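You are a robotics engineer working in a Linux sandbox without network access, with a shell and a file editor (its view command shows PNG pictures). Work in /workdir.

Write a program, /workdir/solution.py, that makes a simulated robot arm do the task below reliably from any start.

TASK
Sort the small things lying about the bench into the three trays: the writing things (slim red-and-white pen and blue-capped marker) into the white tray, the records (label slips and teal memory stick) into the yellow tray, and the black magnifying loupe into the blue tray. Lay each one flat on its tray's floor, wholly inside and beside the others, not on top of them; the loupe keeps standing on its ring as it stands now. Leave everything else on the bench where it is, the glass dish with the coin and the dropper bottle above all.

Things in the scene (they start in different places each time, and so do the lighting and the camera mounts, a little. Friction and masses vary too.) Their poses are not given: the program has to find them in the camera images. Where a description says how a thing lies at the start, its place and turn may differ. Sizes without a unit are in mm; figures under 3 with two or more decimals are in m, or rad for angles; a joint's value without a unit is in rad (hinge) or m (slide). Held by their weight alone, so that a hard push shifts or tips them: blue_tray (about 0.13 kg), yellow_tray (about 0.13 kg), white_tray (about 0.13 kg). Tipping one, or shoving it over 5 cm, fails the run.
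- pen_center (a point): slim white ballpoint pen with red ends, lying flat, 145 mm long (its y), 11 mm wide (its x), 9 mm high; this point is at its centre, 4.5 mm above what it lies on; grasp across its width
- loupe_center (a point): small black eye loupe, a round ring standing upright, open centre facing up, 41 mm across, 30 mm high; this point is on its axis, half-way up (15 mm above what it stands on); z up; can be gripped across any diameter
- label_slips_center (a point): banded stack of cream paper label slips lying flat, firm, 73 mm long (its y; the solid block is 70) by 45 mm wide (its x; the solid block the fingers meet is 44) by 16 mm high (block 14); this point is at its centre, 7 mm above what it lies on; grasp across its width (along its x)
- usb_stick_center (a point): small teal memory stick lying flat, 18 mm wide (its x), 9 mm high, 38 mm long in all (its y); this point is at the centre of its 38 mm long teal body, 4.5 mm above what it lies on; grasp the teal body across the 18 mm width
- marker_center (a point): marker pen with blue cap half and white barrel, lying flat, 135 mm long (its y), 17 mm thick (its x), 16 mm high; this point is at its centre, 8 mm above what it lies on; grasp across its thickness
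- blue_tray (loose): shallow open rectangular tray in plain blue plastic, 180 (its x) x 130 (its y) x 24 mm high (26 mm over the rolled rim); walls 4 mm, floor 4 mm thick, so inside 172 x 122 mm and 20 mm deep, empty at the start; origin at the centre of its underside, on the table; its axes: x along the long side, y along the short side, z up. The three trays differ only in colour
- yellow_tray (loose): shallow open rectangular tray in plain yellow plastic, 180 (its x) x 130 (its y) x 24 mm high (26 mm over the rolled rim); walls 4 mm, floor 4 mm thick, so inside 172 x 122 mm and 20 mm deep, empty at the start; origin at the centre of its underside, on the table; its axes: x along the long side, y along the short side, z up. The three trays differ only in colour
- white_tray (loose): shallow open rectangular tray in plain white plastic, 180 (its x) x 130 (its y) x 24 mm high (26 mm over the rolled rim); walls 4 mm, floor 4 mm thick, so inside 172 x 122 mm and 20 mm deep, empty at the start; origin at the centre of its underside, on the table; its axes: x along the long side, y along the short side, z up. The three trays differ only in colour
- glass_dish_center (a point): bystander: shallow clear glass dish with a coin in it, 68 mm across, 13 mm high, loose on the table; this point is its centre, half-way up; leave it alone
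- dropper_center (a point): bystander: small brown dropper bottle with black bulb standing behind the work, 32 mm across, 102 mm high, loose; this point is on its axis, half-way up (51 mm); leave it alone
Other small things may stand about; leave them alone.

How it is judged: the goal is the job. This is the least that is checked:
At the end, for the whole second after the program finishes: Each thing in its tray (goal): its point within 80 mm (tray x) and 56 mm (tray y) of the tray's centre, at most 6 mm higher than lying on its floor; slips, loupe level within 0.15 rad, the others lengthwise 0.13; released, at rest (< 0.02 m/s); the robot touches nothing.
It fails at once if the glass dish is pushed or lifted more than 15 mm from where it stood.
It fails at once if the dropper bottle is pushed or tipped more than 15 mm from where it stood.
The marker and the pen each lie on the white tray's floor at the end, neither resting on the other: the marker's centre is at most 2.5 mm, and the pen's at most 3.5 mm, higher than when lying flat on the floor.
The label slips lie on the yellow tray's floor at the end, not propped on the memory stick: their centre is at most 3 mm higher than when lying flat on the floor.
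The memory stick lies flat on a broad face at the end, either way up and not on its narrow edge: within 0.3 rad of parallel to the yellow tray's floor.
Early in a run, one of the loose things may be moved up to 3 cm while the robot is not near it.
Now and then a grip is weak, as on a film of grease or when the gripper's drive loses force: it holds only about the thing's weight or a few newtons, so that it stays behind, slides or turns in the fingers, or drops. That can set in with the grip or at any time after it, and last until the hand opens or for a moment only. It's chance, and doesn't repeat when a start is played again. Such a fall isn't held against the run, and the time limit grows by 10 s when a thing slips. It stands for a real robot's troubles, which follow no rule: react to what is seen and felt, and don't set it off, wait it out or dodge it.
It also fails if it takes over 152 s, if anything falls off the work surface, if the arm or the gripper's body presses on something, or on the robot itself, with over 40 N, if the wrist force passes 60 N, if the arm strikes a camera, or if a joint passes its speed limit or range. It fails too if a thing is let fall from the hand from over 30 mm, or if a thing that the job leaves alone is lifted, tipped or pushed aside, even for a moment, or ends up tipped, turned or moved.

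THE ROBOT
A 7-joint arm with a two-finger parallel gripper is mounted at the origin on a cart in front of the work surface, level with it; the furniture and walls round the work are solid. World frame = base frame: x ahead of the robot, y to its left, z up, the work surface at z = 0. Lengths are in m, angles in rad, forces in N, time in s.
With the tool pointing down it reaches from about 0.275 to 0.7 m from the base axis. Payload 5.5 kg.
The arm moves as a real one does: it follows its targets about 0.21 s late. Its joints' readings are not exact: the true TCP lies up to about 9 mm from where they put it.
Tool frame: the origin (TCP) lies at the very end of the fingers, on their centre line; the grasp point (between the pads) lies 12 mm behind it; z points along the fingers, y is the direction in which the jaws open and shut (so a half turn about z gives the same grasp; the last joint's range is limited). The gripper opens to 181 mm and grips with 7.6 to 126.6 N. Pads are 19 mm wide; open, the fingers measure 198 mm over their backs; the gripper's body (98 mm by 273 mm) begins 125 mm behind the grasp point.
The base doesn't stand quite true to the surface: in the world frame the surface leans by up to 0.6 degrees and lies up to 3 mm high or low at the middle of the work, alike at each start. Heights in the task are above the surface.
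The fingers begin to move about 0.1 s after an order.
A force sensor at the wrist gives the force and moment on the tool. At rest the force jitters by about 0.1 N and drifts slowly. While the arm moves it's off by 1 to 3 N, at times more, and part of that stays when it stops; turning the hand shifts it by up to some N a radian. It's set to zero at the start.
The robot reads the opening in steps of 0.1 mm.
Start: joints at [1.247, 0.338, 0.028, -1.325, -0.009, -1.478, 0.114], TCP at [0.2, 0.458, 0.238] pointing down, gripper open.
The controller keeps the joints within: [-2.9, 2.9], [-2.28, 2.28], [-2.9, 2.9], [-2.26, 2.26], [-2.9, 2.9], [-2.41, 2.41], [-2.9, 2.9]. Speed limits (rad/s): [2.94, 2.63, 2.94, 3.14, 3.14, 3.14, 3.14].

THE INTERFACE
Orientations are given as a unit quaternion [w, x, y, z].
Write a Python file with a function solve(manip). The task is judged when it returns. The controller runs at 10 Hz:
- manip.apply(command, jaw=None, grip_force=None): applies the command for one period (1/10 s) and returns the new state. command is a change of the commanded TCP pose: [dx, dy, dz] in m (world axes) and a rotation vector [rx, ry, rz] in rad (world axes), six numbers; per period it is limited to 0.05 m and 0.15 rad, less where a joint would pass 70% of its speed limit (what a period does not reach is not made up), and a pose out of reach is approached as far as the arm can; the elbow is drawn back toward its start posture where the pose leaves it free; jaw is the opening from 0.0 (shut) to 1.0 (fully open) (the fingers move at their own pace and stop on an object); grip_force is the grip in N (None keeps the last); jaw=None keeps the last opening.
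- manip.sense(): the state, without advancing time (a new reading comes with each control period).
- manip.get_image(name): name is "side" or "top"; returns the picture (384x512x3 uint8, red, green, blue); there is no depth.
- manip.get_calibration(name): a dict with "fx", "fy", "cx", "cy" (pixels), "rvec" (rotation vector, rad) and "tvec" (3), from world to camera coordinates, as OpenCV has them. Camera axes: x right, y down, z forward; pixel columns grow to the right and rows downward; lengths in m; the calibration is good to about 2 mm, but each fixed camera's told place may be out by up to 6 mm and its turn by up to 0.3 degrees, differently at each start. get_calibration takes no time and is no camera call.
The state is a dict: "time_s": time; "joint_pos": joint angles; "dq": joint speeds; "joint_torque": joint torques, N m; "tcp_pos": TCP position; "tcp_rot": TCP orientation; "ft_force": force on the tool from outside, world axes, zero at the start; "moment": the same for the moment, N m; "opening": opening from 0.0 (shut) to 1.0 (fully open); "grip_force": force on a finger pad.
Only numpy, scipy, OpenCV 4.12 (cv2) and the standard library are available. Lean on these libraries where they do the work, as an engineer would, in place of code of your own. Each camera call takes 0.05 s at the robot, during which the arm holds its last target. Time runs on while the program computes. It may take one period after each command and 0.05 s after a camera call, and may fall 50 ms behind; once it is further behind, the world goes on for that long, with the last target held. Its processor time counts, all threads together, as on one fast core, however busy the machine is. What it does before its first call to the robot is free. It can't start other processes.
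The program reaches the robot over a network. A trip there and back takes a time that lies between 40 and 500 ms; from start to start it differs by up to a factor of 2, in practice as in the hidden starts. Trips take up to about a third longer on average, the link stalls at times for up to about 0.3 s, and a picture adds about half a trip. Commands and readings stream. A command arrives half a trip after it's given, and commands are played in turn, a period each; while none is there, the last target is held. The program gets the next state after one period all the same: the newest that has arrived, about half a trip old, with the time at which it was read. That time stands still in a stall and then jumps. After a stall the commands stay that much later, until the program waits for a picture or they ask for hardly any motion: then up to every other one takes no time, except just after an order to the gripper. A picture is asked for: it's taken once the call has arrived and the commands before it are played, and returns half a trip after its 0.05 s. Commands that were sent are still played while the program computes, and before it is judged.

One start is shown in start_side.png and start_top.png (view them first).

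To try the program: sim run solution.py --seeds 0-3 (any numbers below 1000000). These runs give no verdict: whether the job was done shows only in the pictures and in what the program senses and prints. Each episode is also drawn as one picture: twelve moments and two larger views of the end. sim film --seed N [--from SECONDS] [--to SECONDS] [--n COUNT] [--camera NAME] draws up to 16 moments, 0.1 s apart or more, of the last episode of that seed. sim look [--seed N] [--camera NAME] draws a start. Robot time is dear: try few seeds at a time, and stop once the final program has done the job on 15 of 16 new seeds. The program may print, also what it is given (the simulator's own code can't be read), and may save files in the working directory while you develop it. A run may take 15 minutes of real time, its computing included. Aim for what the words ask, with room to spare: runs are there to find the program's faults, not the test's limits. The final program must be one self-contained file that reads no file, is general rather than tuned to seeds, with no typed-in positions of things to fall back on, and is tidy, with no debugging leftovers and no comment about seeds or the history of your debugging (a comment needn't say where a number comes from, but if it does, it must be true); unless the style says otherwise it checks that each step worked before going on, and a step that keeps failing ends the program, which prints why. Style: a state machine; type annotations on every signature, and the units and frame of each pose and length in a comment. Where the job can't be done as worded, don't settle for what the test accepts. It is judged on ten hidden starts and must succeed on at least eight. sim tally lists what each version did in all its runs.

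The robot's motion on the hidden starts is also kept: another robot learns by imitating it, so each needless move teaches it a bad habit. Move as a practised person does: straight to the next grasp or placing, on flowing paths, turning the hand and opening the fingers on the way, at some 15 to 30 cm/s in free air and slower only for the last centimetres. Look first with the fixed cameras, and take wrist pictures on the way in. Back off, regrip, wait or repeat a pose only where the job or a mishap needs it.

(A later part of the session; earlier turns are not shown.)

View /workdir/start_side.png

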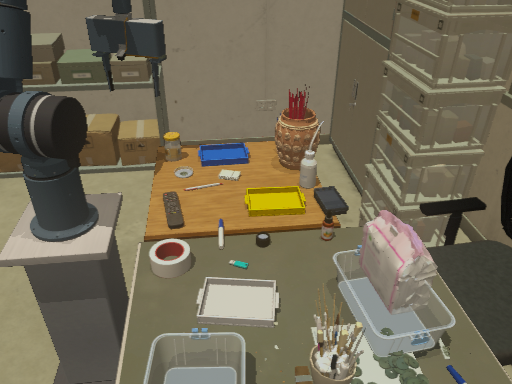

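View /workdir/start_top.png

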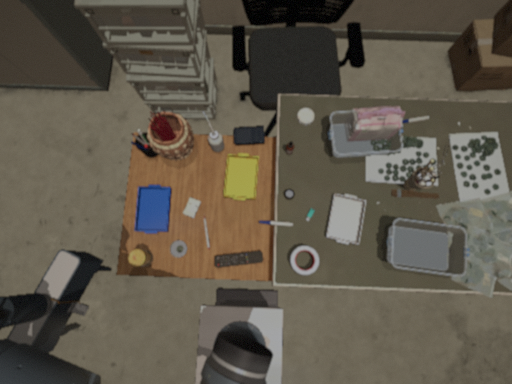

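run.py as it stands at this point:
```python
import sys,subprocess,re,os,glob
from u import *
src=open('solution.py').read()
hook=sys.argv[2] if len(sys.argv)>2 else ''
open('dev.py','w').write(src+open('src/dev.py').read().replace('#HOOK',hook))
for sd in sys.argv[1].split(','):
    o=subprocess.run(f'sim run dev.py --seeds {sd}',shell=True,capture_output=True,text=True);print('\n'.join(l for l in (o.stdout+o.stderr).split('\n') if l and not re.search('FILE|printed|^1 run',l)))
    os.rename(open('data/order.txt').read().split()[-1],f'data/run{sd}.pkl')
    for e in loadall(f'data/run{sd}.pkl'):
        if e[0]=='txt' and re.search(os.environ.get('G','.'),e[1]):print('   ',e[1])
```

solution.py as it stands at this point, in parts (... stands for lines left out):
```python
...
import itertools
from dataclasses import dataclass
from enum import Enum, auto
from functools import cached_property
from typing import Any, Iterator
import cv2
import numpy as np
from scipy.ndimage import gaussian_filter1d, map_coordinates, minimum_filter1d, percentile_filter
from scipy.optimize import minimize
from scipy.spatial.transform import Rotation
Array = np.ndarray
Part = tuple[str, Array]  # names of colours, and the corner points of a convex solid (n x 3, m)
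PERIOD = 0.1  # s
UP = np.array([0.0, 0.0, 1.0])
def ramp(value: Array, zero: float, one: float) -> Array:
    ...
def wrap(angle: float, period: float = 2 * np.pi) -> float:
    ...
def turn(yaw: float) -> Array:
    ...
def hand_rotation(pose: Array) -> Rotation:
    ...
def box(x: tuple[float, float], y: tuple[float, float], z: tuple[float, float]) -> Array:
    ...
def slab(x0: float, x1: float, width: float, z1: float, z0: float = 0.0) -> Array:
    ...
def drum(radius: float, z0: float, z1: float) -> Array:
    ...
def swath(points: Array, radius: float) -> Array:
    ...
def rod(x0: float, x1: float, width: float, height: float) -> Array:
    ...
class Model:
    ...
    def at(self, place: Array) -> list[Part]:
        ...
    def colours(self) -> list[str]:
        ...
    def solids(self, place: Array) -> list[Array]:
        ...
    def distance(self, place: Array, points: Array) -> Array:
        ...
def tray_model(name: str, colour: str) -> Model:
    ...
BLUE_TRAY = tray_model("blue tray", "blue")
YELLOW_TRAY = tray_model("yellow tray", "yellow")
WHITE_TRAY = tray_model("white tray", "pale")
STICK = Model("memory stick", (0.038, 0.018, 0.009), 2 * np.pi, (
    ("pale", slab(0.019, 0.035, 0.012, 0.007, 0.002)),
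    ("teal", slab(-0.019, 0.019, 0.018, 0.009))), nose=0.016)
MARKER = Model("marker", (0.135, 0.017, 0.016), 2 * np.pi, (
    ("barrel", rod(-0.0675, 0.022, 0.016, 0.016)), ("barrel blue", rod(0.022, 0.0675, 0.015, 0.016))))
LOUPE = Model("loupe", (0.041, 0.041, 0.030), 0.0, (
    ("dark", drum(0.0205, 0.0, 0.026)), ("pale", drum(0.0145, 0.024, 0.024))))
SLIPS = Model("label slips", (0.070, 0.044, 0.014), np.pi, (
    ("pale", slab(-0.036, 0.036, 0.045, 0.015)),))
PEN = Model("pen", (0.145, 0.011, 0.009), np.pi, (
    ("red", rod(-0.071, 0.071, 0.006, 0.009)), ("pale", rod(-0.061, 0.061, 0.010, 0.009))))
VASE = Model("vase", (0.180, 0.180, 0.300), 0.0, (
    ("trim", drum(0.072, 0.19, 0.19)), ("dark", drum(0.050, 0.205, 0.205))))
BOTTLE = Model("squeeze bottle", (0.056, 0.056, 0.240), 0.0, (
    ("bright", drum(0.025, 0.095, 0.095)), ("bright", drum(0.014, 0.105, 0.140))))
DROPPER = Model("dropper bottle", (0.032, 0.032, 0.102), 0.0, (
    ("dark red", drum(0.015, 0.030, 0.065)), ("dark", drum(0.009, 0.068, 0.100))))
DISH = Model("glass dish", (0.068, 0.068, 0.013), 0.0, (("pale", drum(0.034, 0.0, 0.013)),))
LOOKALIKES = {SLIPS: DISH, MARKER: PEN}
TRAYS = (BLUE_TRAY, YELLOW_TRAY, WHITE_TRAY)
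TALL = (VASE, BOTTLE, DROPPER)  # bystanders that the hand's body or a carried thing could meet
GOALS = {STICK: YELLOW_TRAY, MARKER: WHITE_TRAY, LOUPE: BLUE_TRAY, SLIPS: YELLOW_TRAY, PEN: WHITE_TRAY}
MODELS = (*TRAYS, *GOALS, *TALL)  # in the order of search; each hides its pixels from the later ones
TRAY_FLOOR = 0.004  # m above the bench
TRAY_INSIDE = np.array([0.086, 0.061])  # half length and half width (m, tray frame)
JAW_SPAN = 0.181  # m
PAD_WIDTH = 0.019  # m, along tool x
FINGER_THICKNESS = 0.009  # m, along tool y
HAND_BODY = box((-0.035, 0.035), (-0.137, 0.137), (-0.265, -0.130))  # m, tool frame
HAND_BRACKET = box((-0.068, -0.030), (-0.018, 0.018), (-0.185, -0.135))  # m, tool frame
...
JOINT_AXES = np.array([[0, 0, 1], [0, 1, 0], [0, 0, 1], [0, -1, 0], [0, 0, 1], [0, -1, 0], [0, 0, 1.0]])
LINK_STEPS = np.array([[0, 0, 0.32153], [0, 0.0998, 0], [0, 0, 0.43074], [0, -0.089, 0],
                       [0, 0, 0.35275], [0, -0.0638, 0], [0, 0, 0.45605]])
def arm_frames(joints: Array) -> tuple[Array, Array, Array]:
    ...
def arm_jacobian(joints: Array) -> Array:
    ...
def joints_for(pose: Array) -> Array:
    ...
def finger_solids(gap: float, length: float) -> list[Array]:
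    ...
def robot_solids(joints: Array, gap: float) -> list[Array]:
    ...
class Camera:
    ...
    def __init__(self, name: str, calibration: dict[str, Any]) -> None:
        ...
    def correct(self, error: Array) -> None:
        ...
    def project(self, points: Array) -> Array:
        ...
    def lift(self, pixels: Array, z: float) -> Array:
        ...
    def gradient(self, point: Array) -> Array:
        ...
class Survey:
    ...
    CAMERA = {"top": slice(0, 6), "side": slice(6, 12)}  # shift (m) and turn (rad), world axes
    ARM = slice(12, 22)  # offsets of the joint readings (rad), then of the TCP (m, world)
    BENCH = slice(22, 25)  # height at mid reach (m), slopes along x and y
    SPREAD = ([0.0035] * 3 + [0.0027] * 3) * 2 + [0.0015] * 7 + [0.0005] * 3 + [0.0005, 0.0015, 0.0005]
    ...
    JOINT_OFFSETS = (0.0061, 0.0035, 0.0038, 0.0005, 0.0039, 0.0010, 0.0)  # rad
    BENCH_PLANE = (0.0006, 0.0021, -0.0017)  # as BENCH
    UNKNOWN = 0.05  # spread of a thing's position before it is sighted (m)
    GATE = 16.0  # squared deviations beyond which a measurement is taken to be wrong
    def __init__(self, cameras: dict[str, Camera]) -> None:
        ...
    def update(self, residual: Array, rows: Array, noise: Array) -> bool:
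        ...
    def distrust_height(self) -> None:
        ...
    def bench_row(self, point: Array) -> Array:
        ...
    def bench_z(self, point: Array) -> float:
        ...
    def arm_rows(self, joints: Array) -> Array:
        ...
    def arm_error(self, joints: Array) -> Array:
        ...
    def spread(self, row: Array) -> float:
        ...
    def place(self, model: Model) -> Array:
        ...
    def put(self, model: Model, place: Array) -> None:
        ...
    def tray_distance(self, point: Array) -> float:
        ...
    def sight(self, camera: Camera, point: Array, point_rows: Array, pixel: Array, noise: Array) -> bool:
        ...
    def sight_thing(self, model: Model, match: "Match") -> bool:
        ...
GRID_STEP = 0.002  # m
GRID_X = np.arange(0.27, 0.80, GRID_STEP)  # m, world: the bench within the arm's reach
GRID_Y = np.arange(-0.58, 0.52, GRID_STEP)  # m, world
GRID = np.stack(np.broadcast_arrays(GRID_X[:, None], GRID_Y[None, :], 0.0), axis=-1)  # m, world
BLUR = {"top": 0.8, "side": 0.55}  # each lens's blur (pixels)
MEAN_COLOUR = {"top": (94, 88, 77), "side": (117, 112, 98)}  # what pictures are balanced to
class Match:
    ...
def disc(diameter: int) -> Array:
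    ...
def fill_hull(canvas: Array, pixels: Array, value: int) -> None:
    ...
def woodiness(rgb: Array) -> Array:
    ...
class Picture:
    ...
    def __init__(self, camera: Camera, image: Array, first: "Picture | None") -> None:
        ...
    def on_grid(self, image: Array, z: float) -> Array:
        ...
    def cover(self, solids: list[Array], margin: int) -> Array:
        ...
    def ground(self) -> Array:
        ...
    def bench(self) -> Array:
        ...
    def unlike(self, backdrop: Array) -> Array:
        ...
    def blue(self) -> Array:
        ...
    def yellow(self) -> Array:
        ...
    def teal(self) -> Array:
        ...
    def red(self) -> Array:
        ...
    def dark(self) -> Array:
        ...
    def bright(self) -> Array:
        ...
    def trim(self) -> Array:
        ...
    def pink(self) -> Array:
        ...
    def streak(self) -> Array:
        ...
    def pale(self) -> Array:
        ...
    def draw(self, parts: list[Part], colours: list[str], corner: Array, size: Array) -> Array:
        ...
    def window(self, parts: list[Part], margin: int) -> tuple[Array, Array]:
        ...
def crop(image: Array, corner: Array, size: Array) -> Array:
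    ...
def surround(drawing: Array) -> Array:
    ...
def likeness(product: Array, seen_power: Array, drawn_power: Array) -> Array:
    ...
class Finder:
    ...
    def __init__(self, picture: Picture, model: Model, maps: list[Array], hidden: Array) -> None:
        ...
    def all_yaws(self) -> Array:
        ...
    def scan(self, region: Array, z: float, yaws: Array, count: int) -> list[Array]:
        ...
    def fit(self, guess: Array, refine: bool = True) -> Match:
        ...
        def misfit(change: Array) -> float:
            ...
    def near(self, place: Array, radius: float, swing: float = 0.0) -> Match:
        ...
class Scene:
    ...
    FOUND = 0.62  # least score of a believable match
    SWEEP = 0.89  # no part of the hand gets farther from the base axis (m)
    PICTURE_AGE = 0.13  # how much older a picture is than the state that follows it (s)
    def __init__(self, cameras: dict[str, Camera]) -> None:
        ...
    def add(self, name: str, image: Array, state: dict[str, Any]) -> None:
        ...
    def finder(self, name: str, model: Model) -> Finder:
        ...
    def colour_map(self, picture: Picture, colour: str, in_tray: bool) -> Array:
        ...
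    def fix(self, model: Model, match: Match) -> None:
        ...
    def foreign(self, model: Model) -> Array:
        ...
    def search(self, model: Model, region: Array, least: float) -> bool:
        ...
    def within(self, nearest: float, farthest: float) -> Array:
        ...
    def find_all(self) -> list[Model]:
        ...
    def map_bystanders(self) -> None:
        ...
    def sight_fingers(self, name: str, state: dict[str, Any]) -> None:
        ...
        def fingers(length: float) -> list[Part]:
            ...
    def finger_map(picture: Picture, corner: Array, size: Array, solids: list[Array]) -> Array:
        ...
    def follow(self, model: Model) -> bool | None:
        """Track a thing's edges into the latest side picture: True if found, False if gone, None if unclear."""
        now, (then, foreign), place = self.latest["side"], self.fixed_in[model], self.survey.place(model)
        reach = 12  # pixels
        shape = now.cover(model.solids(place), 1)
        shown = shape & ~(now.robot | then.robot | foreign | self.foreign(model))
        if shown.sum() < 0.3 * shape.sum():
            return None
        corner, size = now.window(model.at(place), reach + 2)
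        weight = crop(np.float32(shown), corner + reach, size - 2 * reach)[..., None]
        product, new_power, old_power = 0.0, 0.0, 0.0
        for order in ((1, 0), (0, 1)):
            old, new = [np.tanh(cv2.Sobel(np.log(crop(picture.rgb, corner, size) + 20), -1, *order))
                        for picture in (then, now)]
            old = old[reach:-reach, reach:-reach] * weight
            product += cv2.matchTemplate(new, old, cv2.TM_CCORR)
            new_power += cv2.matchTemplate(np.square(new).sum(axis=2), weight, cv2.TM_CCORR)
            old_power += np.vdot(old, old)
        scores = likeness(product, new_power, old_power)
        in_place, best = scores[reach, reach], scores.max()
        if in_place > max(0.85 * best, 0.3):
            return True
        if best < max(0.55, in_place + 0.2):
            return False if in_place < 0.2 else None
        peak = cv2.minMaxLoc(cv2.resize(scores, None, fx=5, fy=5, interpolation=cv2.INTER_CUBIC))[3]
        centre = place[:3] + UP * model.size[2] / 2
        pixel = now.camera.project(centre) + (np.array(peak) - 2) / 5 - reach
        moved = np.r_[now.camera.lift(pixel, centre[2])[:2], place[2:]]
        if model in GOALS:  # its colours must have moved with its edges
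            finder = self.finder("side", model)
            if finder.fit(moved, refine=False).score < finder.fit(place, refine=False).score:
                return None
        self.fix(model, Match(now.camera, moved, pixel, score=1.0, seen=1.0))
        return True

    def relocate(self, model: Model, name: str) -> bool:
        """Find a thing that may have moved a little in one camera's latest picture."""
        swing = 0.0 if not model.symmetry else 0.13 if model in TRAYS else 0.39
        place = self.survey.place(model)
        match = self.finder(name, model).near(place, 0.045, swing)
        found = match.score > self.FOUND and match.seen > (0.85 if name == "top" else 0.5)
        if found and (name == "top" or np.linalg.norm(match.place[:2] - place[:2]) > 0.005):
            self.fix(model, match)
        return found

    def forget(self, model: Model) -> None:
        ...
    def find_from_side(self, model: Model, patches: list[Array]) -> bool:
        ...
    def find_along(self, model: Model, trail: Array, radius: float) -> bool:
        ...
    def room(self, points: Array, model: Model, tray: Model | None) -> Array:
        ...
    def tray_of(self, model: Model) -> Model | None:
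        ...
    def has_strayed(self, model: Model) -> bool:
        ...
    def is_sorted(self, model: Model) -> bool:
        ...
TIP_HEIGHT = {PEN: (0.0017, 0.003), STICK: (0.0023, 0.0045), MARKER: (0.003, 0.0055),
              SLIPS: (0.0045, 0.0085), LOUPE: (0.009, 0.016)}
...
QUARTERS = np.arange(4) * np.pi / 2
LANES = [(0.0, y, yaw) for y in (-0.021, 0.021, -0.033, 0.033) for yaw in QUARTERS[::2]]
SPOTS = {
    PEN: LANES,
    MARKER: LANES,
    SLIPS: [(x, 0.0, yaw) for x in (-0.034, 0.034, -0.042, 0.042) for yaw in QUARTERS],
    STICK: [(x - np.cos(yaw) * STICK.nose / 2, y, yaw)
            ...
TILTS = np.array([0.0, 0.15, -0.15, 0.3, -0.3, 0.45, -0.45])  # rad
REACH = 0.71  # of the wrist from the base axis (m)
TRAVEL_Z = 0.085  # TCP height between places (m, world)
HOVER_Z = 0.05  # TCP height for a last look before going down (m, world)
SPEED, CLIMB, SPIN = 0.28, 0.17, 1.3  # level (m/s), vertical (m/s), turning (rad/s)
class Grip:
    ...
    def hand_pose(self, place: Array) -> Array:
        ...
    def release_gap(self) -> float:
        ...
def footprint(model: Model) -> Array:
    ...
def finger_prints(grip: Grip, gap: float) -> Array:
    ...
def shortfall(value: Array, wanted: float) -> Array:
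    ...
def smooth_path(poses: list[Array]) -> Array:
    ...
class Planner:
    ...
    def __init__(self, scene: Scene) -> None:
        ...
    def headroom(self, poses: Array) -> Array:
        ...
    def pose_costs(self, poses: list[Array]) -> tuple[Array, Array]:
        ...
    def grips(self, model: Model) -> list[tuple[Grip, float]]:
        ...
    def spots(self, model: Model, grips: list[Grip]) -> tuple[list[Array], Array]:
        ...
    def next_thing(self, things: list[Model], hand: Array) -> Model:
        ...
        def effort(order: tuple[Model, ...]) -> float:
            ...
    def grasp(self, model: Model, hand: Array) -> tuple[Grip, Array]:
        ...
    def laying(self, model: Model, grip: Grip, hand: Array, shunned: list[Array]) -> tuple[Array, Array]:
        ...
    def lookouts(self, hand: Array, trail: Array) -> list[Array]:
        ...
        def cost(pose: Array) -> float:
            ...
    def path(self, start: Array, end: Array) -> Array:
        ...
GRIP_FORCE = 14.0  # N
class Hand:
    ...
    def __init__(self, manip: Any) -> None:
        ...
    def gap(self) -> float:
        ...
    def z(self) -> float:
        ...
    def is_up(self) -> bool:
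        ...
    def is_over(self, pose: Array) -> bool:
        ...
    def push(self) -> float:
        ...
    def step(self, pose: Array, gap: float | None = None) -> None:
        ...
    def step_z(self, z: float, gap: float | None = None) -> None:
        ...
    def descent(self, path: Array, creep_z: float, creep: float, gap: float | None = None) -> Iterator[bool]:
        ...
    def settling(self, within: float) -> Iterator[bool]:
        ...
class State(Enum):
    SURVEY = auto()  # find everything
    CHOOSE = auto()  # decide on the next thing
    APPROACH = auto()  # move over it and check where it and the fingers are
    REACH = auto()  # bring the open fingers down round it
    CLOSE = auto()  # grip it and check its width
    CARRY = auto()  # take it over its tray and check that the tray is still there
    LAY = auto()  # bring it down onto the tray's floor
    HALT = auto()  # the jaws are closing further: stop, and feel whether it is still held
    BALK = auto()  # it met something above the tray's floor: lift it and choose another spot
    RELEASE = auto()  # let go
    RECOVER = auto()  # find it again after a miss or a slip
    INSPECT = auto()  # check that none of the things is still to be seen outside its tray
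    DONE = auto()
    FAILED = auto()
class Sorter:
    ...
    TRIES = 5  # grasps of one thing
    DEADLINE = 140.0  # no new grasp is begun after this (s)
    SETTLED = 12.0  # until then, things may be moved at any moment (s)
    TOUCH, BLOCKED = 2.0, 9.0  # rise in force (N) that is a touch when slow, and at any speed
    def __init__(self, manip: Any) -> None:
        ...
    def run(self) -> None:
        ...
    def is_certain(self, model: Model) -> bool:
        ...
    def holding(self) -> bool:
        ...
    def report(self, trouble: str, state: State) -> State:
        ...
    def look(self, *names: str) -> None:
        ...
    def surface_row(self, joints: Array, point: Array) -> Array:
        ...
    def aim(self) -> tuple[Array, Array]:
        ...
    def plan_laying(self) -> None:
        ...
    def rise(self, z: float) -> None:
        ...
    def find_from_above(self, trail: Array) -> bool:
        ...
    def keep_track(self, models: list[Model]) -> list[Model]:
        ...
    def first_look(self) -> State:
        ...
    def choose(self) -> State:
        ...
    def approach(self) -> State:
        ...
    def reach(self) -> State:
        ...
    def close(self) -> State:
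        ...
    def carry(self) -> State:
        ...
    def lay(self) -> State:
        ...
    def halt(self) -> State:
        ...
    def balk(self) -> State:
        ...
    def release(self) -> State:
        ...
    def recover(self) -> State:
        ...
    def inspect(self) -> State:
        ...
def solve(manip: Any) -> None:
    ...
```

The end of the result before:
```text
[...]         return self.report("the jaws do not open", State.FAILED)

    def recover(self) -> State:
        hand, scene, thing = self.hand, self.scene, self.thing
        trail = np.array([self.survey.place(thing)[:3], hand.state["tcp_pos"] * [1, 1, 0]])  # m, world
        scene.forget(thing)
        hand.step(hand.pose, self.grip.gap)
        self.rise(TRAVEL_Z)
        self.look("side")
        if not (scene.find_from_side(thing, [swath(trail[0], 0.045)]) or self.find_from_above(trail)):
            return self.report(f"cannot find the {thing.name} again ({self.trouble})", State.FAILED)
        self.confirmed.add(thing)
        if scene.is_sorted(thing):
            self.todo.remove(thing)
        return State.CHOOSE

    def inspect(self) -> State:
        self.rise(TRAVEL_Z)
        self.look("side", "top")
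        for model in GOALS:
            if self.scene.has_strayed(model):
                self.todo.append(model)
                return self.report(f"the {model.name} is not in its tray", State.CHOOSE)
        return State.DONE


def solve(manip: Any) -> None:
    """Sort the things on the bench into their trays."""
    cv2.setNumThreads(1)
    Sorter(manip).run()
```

```bash
cd /workdir; md5sum solution.py; cat src/dev.py; cat t5.py; G='.' python3 run.py 602 | cut -c1-200 | head -150
```

```text
03d0380e604013c0ee7e7eb619051338  solution.py


import pickle as _pk, time as _tm
_solve=solve
def solve(manip):
    cal={n:manip.get_calibration(n) for n in('top','side')}
    fn='data/r_%d.pkl'%(abs(cal['top']['tvec'][0])*1e7)
    F=open(fn,'wb');open('data/order.txt','a').write(fn+'\n');print('FILE',fn)
    def L(*a): _pk.dump(a,F);F.flush()
    L('cal',cal,manip.sense())
    def P(*a): L('txt','%.1f '%manip.sense()['time_s']+' '.join(str(x) for x in a))
    class M:
        sense=staticmethod(manip.sense);get_calibration=staticmethod(manip.get_calibration)
        def apply(s,c,j=None,f=None):
            r=manip.apply(c,j,f);L('ap',c,j,r);return r
        def get_image(s,n):
            r=manip.get_image(n);L('im',n,r,manip.sense());return r
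    def wr(cls,name,after):
        o=getattr(cls,name);o=getattr(o,'o',o)
        def f(self,*a,**k):
            r=o(self,*a,**k);after(self,r,*a);return r
        f.o=o;setattr(cls,name,f)
    for n in 'first_look choose approach reach close carry halt balk lay release recover inspect'.split():
        wr(Sorter,n,lambda s,r,n=n:P(n,'->',r.name,s.thing.name,'gap %.1f z %.1f'%(s.hand.gap*1e3,s.hand.state['tcp_pos'][2]*1e3),(s.target.round(3).tolist(),{k:round(float(v),3) for k,v in vars(s.grip).items()}) if n in('choose','approach') else ''))
    wr(Sorter,'report',lambda s,r,*a:P('!!!',a[0]))
    wr(Scene,"fix",lambda s,r,m,ma:manip.sense()["time_s"]>2.5 and P("  FIX",m.name,ma.camera.name,ma.place.round(3).tolist(),round(ma.score,2),round(ma.seen,2)))
    wr(Scene,"follow",lambda s,r,m:r is False and P("  GONE",m.name,s.survey.place(m).round(3).tolist()))
    wr(Survey,'put',lambda s,r,m,p:manip.sense()['time_s']>2.5 and P('  put',m.name,p.round(3)))
    wr(Survey,'update',lambda s,r,res,rows,n:(len(res)==1 or rows[:,12:22].any() or not r) and P('  upd',(res*(1e3 if len(res)==1 else 1)).round(2),r,np.sqrt(n[0,0]).round(4)))
    #HOOK
    _solve(M())
from rp import *
import sys
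for sd in sys.argv[1:]:
    done=set()
    for sc,st,m,ims,touch,put,_ in events(sd):
        sv=sc.survey
        if st=='first_look':sc.find_all()
        if st=='reach':done.add(m)
        if st=='release':sv.put(m,put)
        ks={'approach':(*TRAYS,*GOALS),'close':[GOALS[m]],'carry':[GOALS[m]],'release':[k for k in (*TRAYS,*GOALS) if k is not GOALS[m]]}.get(st,[])
        for k in ks if ims else []:
            if k in done:continue
            p=sv.place(k);r=sc.follow(k)
            if r is False or abs(sv.place(k)-p).max()>1e-4:print(sd,ims[0][3]['time_s'],st,m.name,'->',k.name,r,(sv.place(k)-p)[:2].round(3))
seed 602: ran (53.36 s, 1.13 s of it while the program computed)
  peaks (forces smoothed over 0.04 s; joint_speed as a share of its limit): {'wrist_N': 34.03, 'joint_speed': 0.35}
    8.2 s: the marker slipped out
    All five things are in their trays.
seed 602 drawn, picture: /workdir/pics/film_142_602.png
    1.1   upd [-0.5 -0.5] True 1.0
    1.1   upd [ 0.5  -0.25] True 0.4117
    1.1 first_look -> CHOOSE memory stick gap 181.0 z 238.1 
    1.1 choose -> APPROACH marker gap 181.0 z 238.1 ([0.447, 0.13, 0.0, 1.055, 0.0], {'offset': 0.0, 'angle': 9.425, 'width': 0.017, 'gap': 0.045, 'tilt': 0.0, 'slack': 0.014})
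    3.9   upd [-0.25 -2.75] True 0.35
    3.9 approach -> REACH marker gap 45.0 z 53.0 ([0.447, 0.126, 0.0, 1.055, 0.0], {'offset': 0.0, 'angle': 9.425, 'width': 0.017, 'gap': 0.045, 'tilt': 0.0, 'slack': 0.014})
    6.6   upd [0.83] True 0.0003
    6.7 reach -> CLOSE marker gap 44.9 z 2.1 
    7.2 close -> CARRY marker gap 15.3 z 5.2 
    7.9 carry -> HALT marker gap 2.4 z 22.1 
    8.2 !!! the marker slipped out
    8.2 halt -> RECOVER marker gap 0.5 z 58.8 
    9.3   put marker [0.441 0.127 0.    4.213]
    9.3   FIX marker side [0.441, 0.127, 0.0, 4.213] 0.89 1.0
    9.3 recover -> CHOOSE marker gap 45.0 z 84.6 
    9.4 choose -> APPROACH marker gap 45.0 z 84.6 ([0.441, 0.127, 0.0, 1.072, 0.0], {'offset': 0.0, 'angle': 9.425, 'width': 0.017, 'gap': 0.045, 'tilt': 0.0, 'slack': 0.014})
    10.4   upd [0.   1.25] True 0.35
    10.4 approach -> REACH marker gap 45.0 z 54.8 ([0.441, 0.129, 0.0, 1.072, 0.0], {'offset': 0.0, 'angle': 9.425, 'width': 0.017, 'gap': 0.045, 'tilt': 0.0, 'slack': 0.014})
    11.9 reach -> CLOSE marker gap 45.0 z 6.1 
    12.3 close -> LAY marker gap 15.1 z 5.5 
    15.3   upd [-0.08] True 0.0012
    15.3 lay -> RELEASE marker gap 15.1 z 10.5 
    15.4   put marker [0.604 0.04  0.005 3.17 ]
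    15.8 release -> CHOOSE marker gap 25.1 z 8.6 
    15.8 choose -> REACH pen gap 25.1 z 8.6 ([0.476, -0.125, 0.001, -1.452, 0.0], {'offset': 0.0, 'angle': 3.142, 'width': 0.011, 'gap': 0.039, 'tilt': 0.0, 'slack': 0.014})
    19.0 reach -> CLOSE pen gap 39.0 z 5.7 
    19.5 close -> LAY pen gap 9.3 z 4.0 
    22.9 lay -> RELEASE pen gap 9.3 z 9.8 
    23.0   put pen [0.603 0.082 0.005 3.17 ]
    23.3 release -> CHOOSE pen gap 18.1 z 9.4 
    23.3 choose -> REACH memory stick gap 18.1 z 9.4 ([0.597, -0.212, 0.001, 0.74, 0.0], {'offset': 0.0, 'angle': 6.283, 'width': 0.018, 'gap': 0.046, 'tilt': 0.0, 'slack': 0.014})
    26.6 reach -> CLOSE memory stick gap 46.0 z 6.9 
    27.1 close -> LAY memory stick gap 17.8 z 5.5 
    31.3 lay -> RELEASE memory stick gap 17.8 z 9.7 
    31.4   put memory stick [0.541 0.29  0.004 0.005]
    31.7 release -> CHOOSE memory stick gap 26.6 z 9.3 
    31.8 choose -> REACH loupe gap 26.6 z 9.3 ([0.683, 0.216, 0.001, 0.393, -0.15], {'offset': 0.0, 'angle': 6.676, 'width': 0.041, 'gap': 0.069, 'tilt': -0.15, 'slack': 0.014})
    34.5 reach -> CLOSE loupe gap 69.1 z 15.1 
    35.0 close -> CARRY loupe gap 39.2 z 13.7 
    38.8 carry -> LAY loupe gap 39.2 z 69.1 
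    40.6   upd [-0.75] True 0.0012
    40.6 lay -> RELEASE loupe gap 39.2 z 16.8 
    40.7   put loupe [ 0.393 -0.426  0.005  0.01 ]
    40.9 release -> CHOOSE loupe gap 47.9 z 16.5 
    40.9 choose -> REACH label slips gap 47.9 z 16.5 ([0.635, -0.291, 0.001, 0.105, 0.0], {'offset': 0.0, 'angle': 6.283, 'width': 0.044, 'gap': 0.072, 'tilt': 0.0, 'slack': 0.014})
    44.0 reach -> CLOSE label slips gap 71.9 z 9.9 
    44.5 close -> LAY label slips gap 44.9 z 8.5 
    49.2   upd [-0.01] True 0.0012
    49.2 lay -> RELEASE label slips gap 44.9 z 10.6 
    49.3   put label slips [0.47  0.29  0.004 0.005]
    49.9 release -> CHOOSE label slips gap 54.4 z 10.5 
    49.9 choose -> INSPECT label slips gap 54.4 z 10.5 ([0.47, 0.29, 0.004, 0.005, 0.0], {'offset': 0.0, 'angle': 6.283, 'width': 0.045, 'gap': 0.072, 'tilt': 0.0, 'slack': 0.014})
    51.8   put memory stick [0.541 0.29  0.004 0.005]
    51.9   put marker [0.604 0.04  0.005 3.17 ]
    51.9   put loupe [ 0.393 -0.429  0.004  0.   ]
    51.9   FIX loupe top [0.393, -0.429, 0.004, 0.0] 0.73 1.0
    51.9   put loupe [ 0.393 -0.426  0.005  0.01 ]
    51.9   put label slips [0.47  0.29  0.004 0.005]
    52.0   put pen [0.6   0.079 0.004 0.038]
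    52.0   FIX pen top [0.6, 0.079, 0.004, 0.038] 0.84 1.0
    52.0   put pen [0.603 0.082 0.005 3.17 ]
    52.0 inspect -> DONE label slips gap 55.9 z 85.0
```

```bash
cd /workdir; cat rp.py; sed -n 862,895p solution.py; cat > t20.py <<'E'
from rp import *
import sys, solution as S
src=open('solution.py').read()
o=S.likeness;last={}
def lk(*a):
    r=o(*a);last['s']=r;return r
S.likeness=lk
tiles=[]
for sc,st,m,ims,touch,put,_ in events('602'):
    sv=sc.survey
    if st=='first_look':sc.find_all()
    if ims:
        k=BLUE_TRAY;last.clear();r=sc.follow(k);s=last.get('s')
        print(ims[0][3]['time_s'],st,r,None if s is None else (s[12,12].round(2),s.max().round(2),np.unravel_index(s.argmax(),s.shape)))
        p=sc.latest['side'];c,z=p.window(k.at(sv.place(k)),16)
        im=crop(p.rgb,c,z).astype(np.uint8);im=cv2.resize(im,None,fx=5,fy=5,interpolation=cv2.INTER_CUBIC)
        mk=cv2.resize(np.uint8(crop(np.float32(p.cover(k.solids(sv.place(k)),1)),c,z)),None,fx=5,fy=5,interpolation=0)
        cv2.drawContours(im,cv2.findContours(mk,0,1)[0],-1,(255,0,0),1);tiles.append(im)
t=tiles[:4]+tiles[-2:]
cv2.imwrite('m.png',np.vstack([np.hstack(t[:3]),np.hstack(t[3:6])])[...,::-1])
E
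python3 t20.py
```

View /workdir/m.png

```text
# offline replay of the estimator on logged runs
from u import *
import re
MER={}
exec(open('solution.py').read().replace('        if not finds:','        MER[model]=sorted([0,0]+[f[0] for f in finds])\n        if not finds:'))
NAME={m.name:m for m in MODELS}
def events(sd):
    L=loadall(f'data/run{sd}.pkl');ims=[];aps=[]
    sc=Scene({n:Camera(n,L[0][1][n]) for n in('top','side')});touch=None;put=None
    for e in L[1:]:
        if e[0]=='im':ims.append(e)
        if e[0]=='ap':last=e[3]
        if e[0]=='txt':
            if re.search(r'upd \[\S+\]',e[1]):touch=last
            m=re.search(r'put ([a-z ]+) \[(.*)\]',e[1])
            if m and put is None:put=np.array(m[2].split(),float)
            m=re.match(r'\S+ (\w+) -> (\w+) ([a-z ]+) gap',e[1])
            if m:
                for i in ims:sc.add(i[1],i[2],i[3])
                yield sc,m[1],NAME[m[3]],ims,touch,put,(last if m[1]=='close' else None)
                ims=[];touch=None;put=None
def over(im,cam,solids,ctr,h=20,k=5,col=(0,255,0),off=0,base=None):
    c=np.round(cam.project(ctr)).astype(int)-h
    o=cv2.resize(crop(im,c,np.array([2*h,2*h])),None,fx=k,fy=k,interpolation=0) if base is None else base
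    for p in solids:cv2.polylines(o,[cv2.convexHull(np.int32(((cam.project(p)+off-c+.5)*k-.5)*16))],True,col,1,cv2.LINE_AA,4)
    return o
    def room(self, points: Array, model: Model, tray: Model | None) -> Array:
        """Level distance (m) from points (m, world) to anything but `model`, on the bench or in a tray."""
        survey = self.survey
        distances = [other.distance(survey.place(other), points) for other in survey.yaw
                     if other is not model and other is not tray]
        if tray is None:
            cells = (points[..., :2] - GRID[0, 0, :2]) / GRID_STEP
            distances.append(map_coordinates(self.free, np.moveaxis(cells, -1, 0), order=1, mode="nearest") - 0.004)
        else:
            place = survey.place(tray)
            local = (points[..., :2] - place[:2]) @ turn(place[3])[:2, :2]
            distances.append((TRAY_INSIDE - np.abs(local)).min(axis=-1))
        return np.min(distances, axis=0)

    def tray_of(self, model: Model) -> Model | None:
        """The tray that a thing's centre is in."""
        place = self.survey.place(model)
        return next((tray for tray in TRAYS if tray.distance(self.survey.place(tray), place) < 0), None)

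    def has_strayed(self, model: Model) -> bool:
        """Whether both cameras see a thing outside its tray; if so, that becomes its known place."""
        laid = self.survey.place(model)
        self.forget(model)
        if self.search(model, self.within(0.27, 0.8), 0.72) and self.tray_of(model) is not GOALS[model]:
            aside = self.finder("side", model).fit(self.survey.place(model), refine=False)
            if aside.score > 0.75 and aside.seen > 0.8:
                return True
        self.survey.put(model, laid)
        return False

    def is_sorted(self, model: Model) -> bool:
        """Whether a thing lies wholly inside its tray and beside the others, as near as can be seen."""
        place = self.survey.place(model)
        points = footprint(model) @ turn(place[3]).T + place[:3]
0.2 first_look True None
3.9167 approach True None
7.0833 close None None
9.325 recover None None
10.4083 approach None None
12.25 close None None
15.8083 release None None
19.3917 close None None
23.2667 release None None
27.0167 close None None
31.675 release None None
34.875 close None None
38.8333 carry None None
40.925 release True None
44.45 close None None
51.4583 inspect None None
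```

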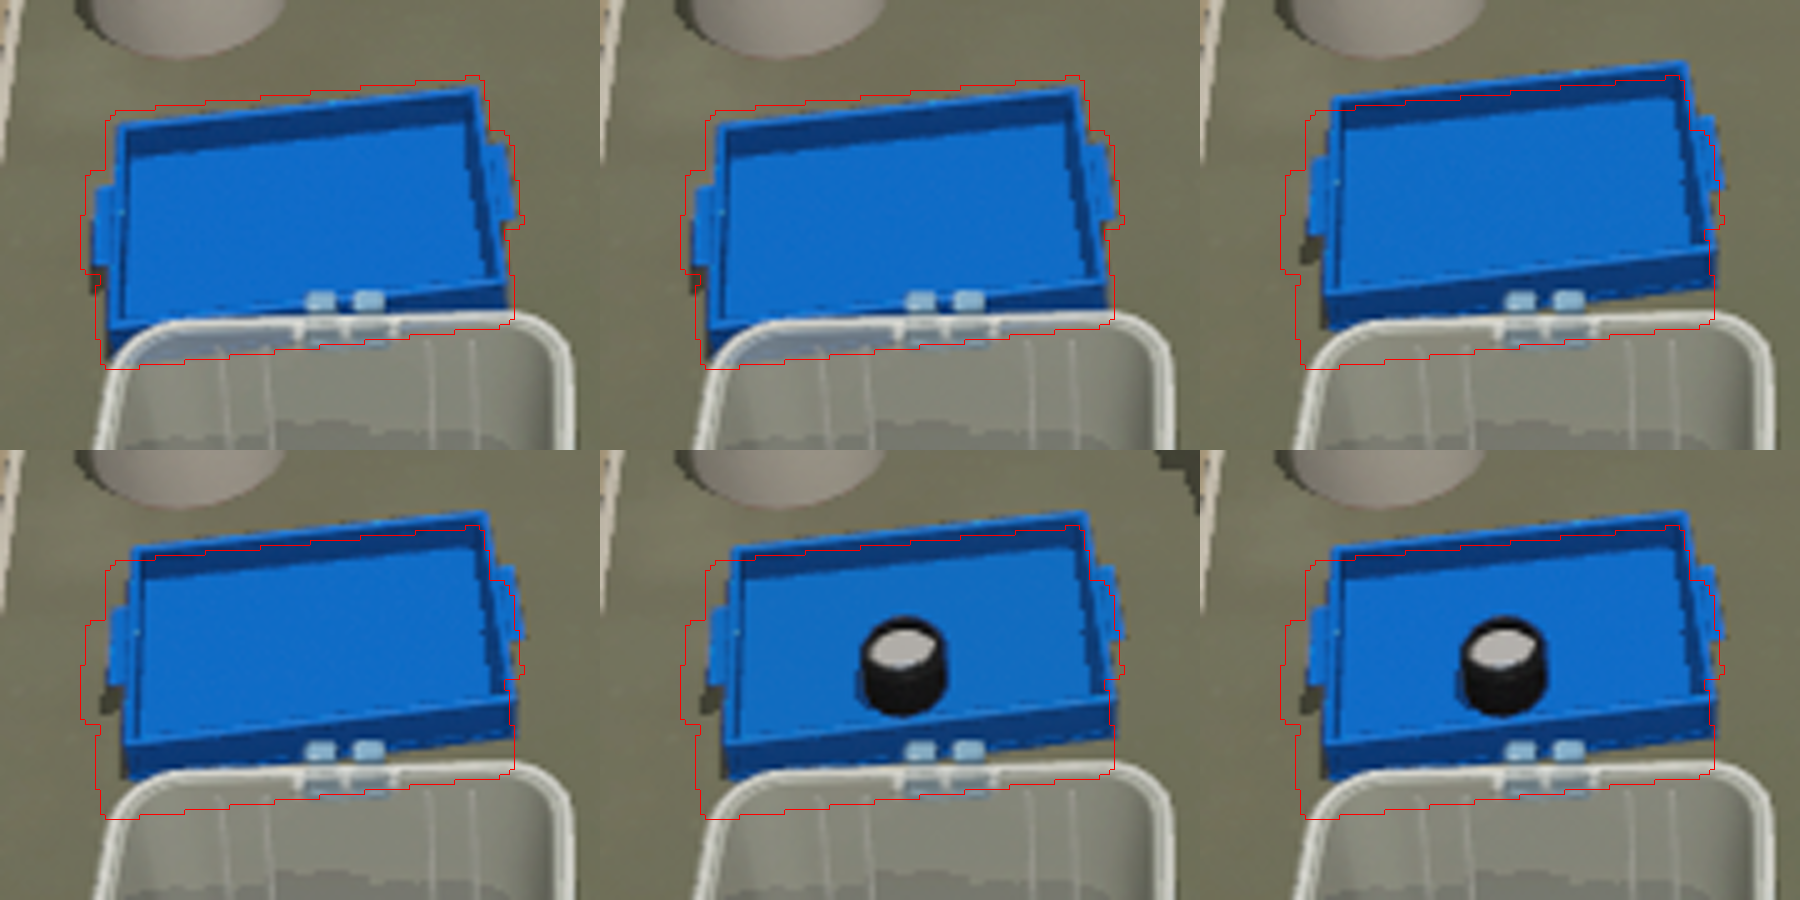

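```bash
cd /workdir; cat > t20.py <<'E'
import rp
from rp import *
import sys,glob
o=rp.likeness;last={}
def lk(*a):
    r=o(*a)
    if 's' not in last:last['s']=r
    return r
rp.likeness=lk
for f in sorted(glob.glob('data/run*.pkl')):
  sd=f[8:-4];n=0
  try:
    for sc,st,m,ims,touch,put,_ in events(sd):
        sv=sc.survey
        if st=='first_look':sc.find_all()
        if st=='release':sv.put(m,put)
        ks={'approach':TRAYS,'close':[GOALS[m]],'carry':[GOALS[m]],'release':[k for k in TRAYS if k is not GOALS[m]]}.get(st,[])
        for k in ks if ims else []:
            p=sv.place(k);fd=sc.finder('side',k);a=fd.fit(p,refine=False)
            last.clear();r=sc.follow(k);s=last.get('s');n+=1
            if s is not None and (r is not True or s[12,12]<.85*s.max()):
                pk=np.array(np.unravel_index(s.argmax(),s.shape))[::-1]-12;cam=fd.picture.camera;c=p[:3]+UP*.013
                mv=np.r_[cam.lift(cam.project(c)+pk,c[2])[:2],p[2:]]
                print(sd,ims[0][3]['time_s'],st,k.name,r,'in %.2f best %.2f'%(s[12,12],s.max()),pk,'col %.2f -> %.2f'%(a.score,fd.fit(mv,refine=False).score))
  except Exception as e:print(sd,'ERR',repr(e))
E
python3 t20.py
```

```text
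1 27.5 approach yellow tray None in 0.65 best 0.78 [-1  1] col 0.96 -> 0.96
1 31.2 close yellow tray None in 0.62 best 0.76 [-1  1] col 0.96 -> 0.96
14 12.575 release yellow tray True in 0.08 best 0.79 [-6 -1] col 0.88 -> 0.94
14x 12.575 release yellow tray True in 0.08 best 0.79 [-6 -1] col 0.88 -> 0.94
2 3.8083 approach blue tray True in 0.21 best 0.80 [ 1 -3] col 0.82 -> 0.95
211 3.8667 approach blue tray True in 0.17 best 0.73 [-4 -2] col 0.89 -> 0.96
259 4.325 approach yellow tray True in 0.23 best 0.57 [-10  -2] col 0.82 -> 0.95
306 29.7167 release white tray True in 0.64 best 0.89 [0 1] col 0.84 -> 0.84
4 10.9 carry white tray False in -0.14 best 0.53 [-3 -2] col 0.88 -> 0.94
4 26.8417 release white tray True in 0.31 best 0.77 [-2 -1] col 0.87 -> 0.95
500 3.8583 approach white tray True in -0.04 best 0.60 [-5 -3] col 0.82 -> 0.95
500 51.0 approach white tray True in 0.28 best 0.64 [-1  1] col 0.89 -> 0.92
500 70.95 approach white tray True in 0.53 best 0.76 [-1  1] col 0.90 -> 0.91
602 10.4083 approach blue tray None in 0.24 best 0.45 [ 3 -6] col 0.85 -> 0.96
602 15.8083 release blue tray None in 0.24 best 0.45 [ 3 -6] col 0.85 -> 0.96
602 23.2667 release blue tray None in 0.24 best 0.45 [ 3 -6] col 0.85 -> 0.96
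602 31.675 release blue tray None in 0.23 best 0.45 [ 3 -6] col 0.85 -> 0.96
602 34.875 close blue tray None in 0.24 best 0.45 [ 3 -6] col 0.85 -> 0.96
602 38.8333 carry blue tray None in 0.29 best 0.35 [ 2 -6] col 0.85 -> 0.95
7 15.8333 approach white tray True in 0.55 best 0.80 [-1  1] col 0.86 -> 0.92
8 4.125 approach white tray True in 0.25 best 0.73 [ 5 -1] col 0.88 -> 0.96
```

```bash
cd /workdir; md5sum solution.py; cp solution.py sol_prev.py; cat > t21.py <<'E'
import rp
from rp import *
import sys,glob,time
o=rp.likeness;last={}
def lk(*a):
    r=o(*a)
    if 's' not in last:last['s']=r
    return r
rp.likeness=lk;R=[]
for f in sorted(glob.glob('data/run*.pkl')):
    sd=f[8:-4]
    for sc,st,m,ims,touch,put,_ in events(sd):
        sv=sc.survey
        if st=='first_look':sc.find_all()
        if st=='release':sv.put(m,put)
        ks={'approach':TRAYS,'close':[GOALS[m]],'carry':[GOALS[m]],'release':[k for k in TRAYS if k is not GOALS[m]]}.get(st,[])
        for k in ks if ims else []:
            p=sv.place(k);t=time.process_time();fd=sc.finder('side',k);a=fd.fit(p,refine=False);t=time.process_time()-t
            last.clear();r=sc.follow(k);s=last.get('s')
            if s is None:continue
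            i=s[12,12];s=s.copy();s[10:15,10:15]=-1
            pk=np.array(np.unravel_index(s.argmax(),s.shape))[::-1]-12;cam=fd.picture.camera;c=p[:3]+UP*.013
            mv=np.r_[cam.lift(cam.project(c)+pk,c[2])[:2],p[2:]]
            R.append((round(fd.fit(mv,refine=False).score-a.score,3),sd,ims[0][3]['time_s'],k.name,r,round(float(i),2),round(float(s.max()),2),pk.tolist(),round(t,3),p[:2].round(2).tolist()))
R.sort(key=lambda r:-r[0]);print(len(R))
for r in R[:28]:print(*r)
print(np.percentile([r[5] for r in R],[5,25,50]),np.mean([r[8] for r in R]))
E
python3 t21.py
```

```text
03d0380e604013c0ee7e7eb619051338  solution.py
460
0.137 500 3.8583 white tray True -0.04 0.6 [-5, -3] 0.006 [0.63, 0.1]
0.133 259 4.325 yellow tray True 0.23 0.57 [-10, -2] 0.003 [0.44, -0.42]
0.132 2 3.8083 blue tray True 0.21 0.8 [1, -3] 0.003 [0.6, 0.34]
0.115 602 10.4083 blue tray None 0.24 0.45 [3, -6] 0.002 [0.39, -0.42]
0.115 602 15.8083 blue tray None 0.24 0.45 [3, -6] 0.002 [0.39, -0.42]
0.115 602 23.2667 blue tray None 0.24 0.45 [3, -6] 0.002 [0.39, -0.42]
0.115 602 31.675 blue tray None 0.23 0.45 [3, -6] 0.002 [0.39, -0.42]
0.115 602 34.875 blue tray None 0.24 0.45 [3, -6] 0.002 [0.39, -0.42]
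0.109 602 38.8333 blue tray None 0.29 0.35 [2, -6] 0.002 [0.39, -0.42]
0.08 8 4.125 white tray True 0.25 0.73 [5, -1] 0.008 [0.65, -0.0]
0.075 211 3.8667 blue tray True 0.17 0.73 [-4, -2] 0.003 [0.6, 0.08]
0.068 4 26.8417 white tray True 0.31 0.69 [-3, -1] 0.006 [0.55, 0.37]
0.067 14 12.575 yellow tray True 0.08 0.79 [-6, -1] 0.003 [0.52, -0.43]
0.067 14x 12.575 yellow tray True 0.08 0.79 [-6, -1] 0.003 [0.52, -0.43]
0.063 4 10.9 white tray False -0.14 0.53 [-3, -2] 0.011 [0.55, 0.37]
-0.004 500 51.0 white tray True 0.28 0.35 [-3, 1] 0.007 [0.61, 0.12]
-0.011 4 29.675 blue tray True 0.97 0.68 [-3, 0] 0.002 [0.62, -0.02]
-0.012 3 27.8333 blue tray True 0.96 0.57 [-3, 0] 0.002 [0.67, 0.01]
-0.017 11 14.075 blue tray True 0.96 0.69 [3, 0] 0.002 [0.55, 0.4]
-0.017 12 33.5083 yellow tray True 0.68 0.63 [-6, 1] 0.003 [0.65, -0.04]
-0.019 9 11.4583 blue tray True 0.97 0.45 [3, 0] 0.003 [0.38, -0.42]
-0.019 9 13.8917 blue tray True 0.97 0.45 [3, 0] 0.002 [0.38, -0.42]
-0.019 9 27.8917 blue tray True 0.97 0.45 [3, 0] 0.003 [0.38, -0.42]
-0.021 9 42.0417 blue tray True 0.97 0.45 [3, 0] 0.003 [0.38, -0.42]
-0.023 5x 27.4917 blue tray True 0.83 0.54 [3, 0] 0.003 [0.57, -0.43]
-0.024 105 5.4333 blue tray True 0.92 0.64 [3, 0] 0.003 [0.55, 0.03]
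-0.024 203 31.2083 blue tray True 0.88 0.61 [-3, 0] 0.002 [0.68, -0.01]
-0.024 404 30.2333 yellow tray True 0.97 0.65 [3, 0] 0.002 [0.47, 0.39]
[0.52   0.8775 0.94  ] 0.004286956521739131
```

```bash
cd /workdir; python3 - <<'E'
s=open('solution.py').read()
a=s.index("        if in_place > max(0.85 * best, 0.3):\n");b=s.index("    def relocate(")
s=s[:a]+'''        if best > max(0.55, in_place + 0.2):
            match, gain = self.displaced(model, scores)
            if model in GOALS and gain < 0:  # its colours must have moved with its edges
                return None
            self.fix(model, match)
            return True
        if model in TRAYS and in_place < 0.7:  # the edges of a bin in front stay behind when a tray moves
            scores[reach - 2:reach + 3, reach - 2:reach + 3] = 0.0
            match, gain = self.displaced(model, scores)
            if gain > 0.04:
                self.fix(model, match)
                return True
        if in_place > max(0.85 * best, 0.3):
            return True
        return False if in_place < 0.2 else None

    def displaced(self, model: Model, scores: Array) -> tuple[Match, float]:
        """A thing at the best of these scored shifts (side camera pixels), and how much better its colours fit."""
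        camera, place = self.survey.cameras["side"], self.survey.place(model)
        peak = cv2.minMaxLoc(cv2.resize(scores, None, fx=5, fy=5, interpolation=cv2.INTER_CUBIC))[3]
        centre = place[:3] + UP * model.size[2] / 2
        pixel = camera.project(centre) + (np.array(peak) - 2) / 5 - len(scores) // 2
        moved = np.r_[camera.lift(pixel, centre[2])[:2], place[2:]]
        finder = self.finder("side", model)
        gain = finder.fit(moved, refine=False).score - finder.fit(place, refine=False).score
        return Match(camera, moved, pixel, score=1.0, seen=1.0), gain

'''+s[b:]
open('solution.py','w').write(s)
E
S=$(ls data/run*.pkl | sed 's/data.run//;s/.pkl//'); python3 t5.py $S > new.txt; cp solution.py sol_new.py; cp sol_prev.py solution.py; python3 t5.py $S > old.txt; cp sol_new.py solution.py; wc -l old.txt new.txt; diff old.txt new.txt; awk 'length>120' solution.py; md5sum solution.py
```

```text
  30 old.txt
  30 new.txt
  60 total
18,19c18
< 4 10.9 carry marker -> white tray False [0. 0.]
< 4 26.8417 release label slips -> white tray True [-0.007  0.009]
---
> 4 10.9 carry marker -> white tray True [-0.011  0.018]
26a26
> 602 10.4083 approach marker -> blue tray True [0.007 0.018]
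1eac50d5a5fc3370546bfe65eb54141a  solution.py
```

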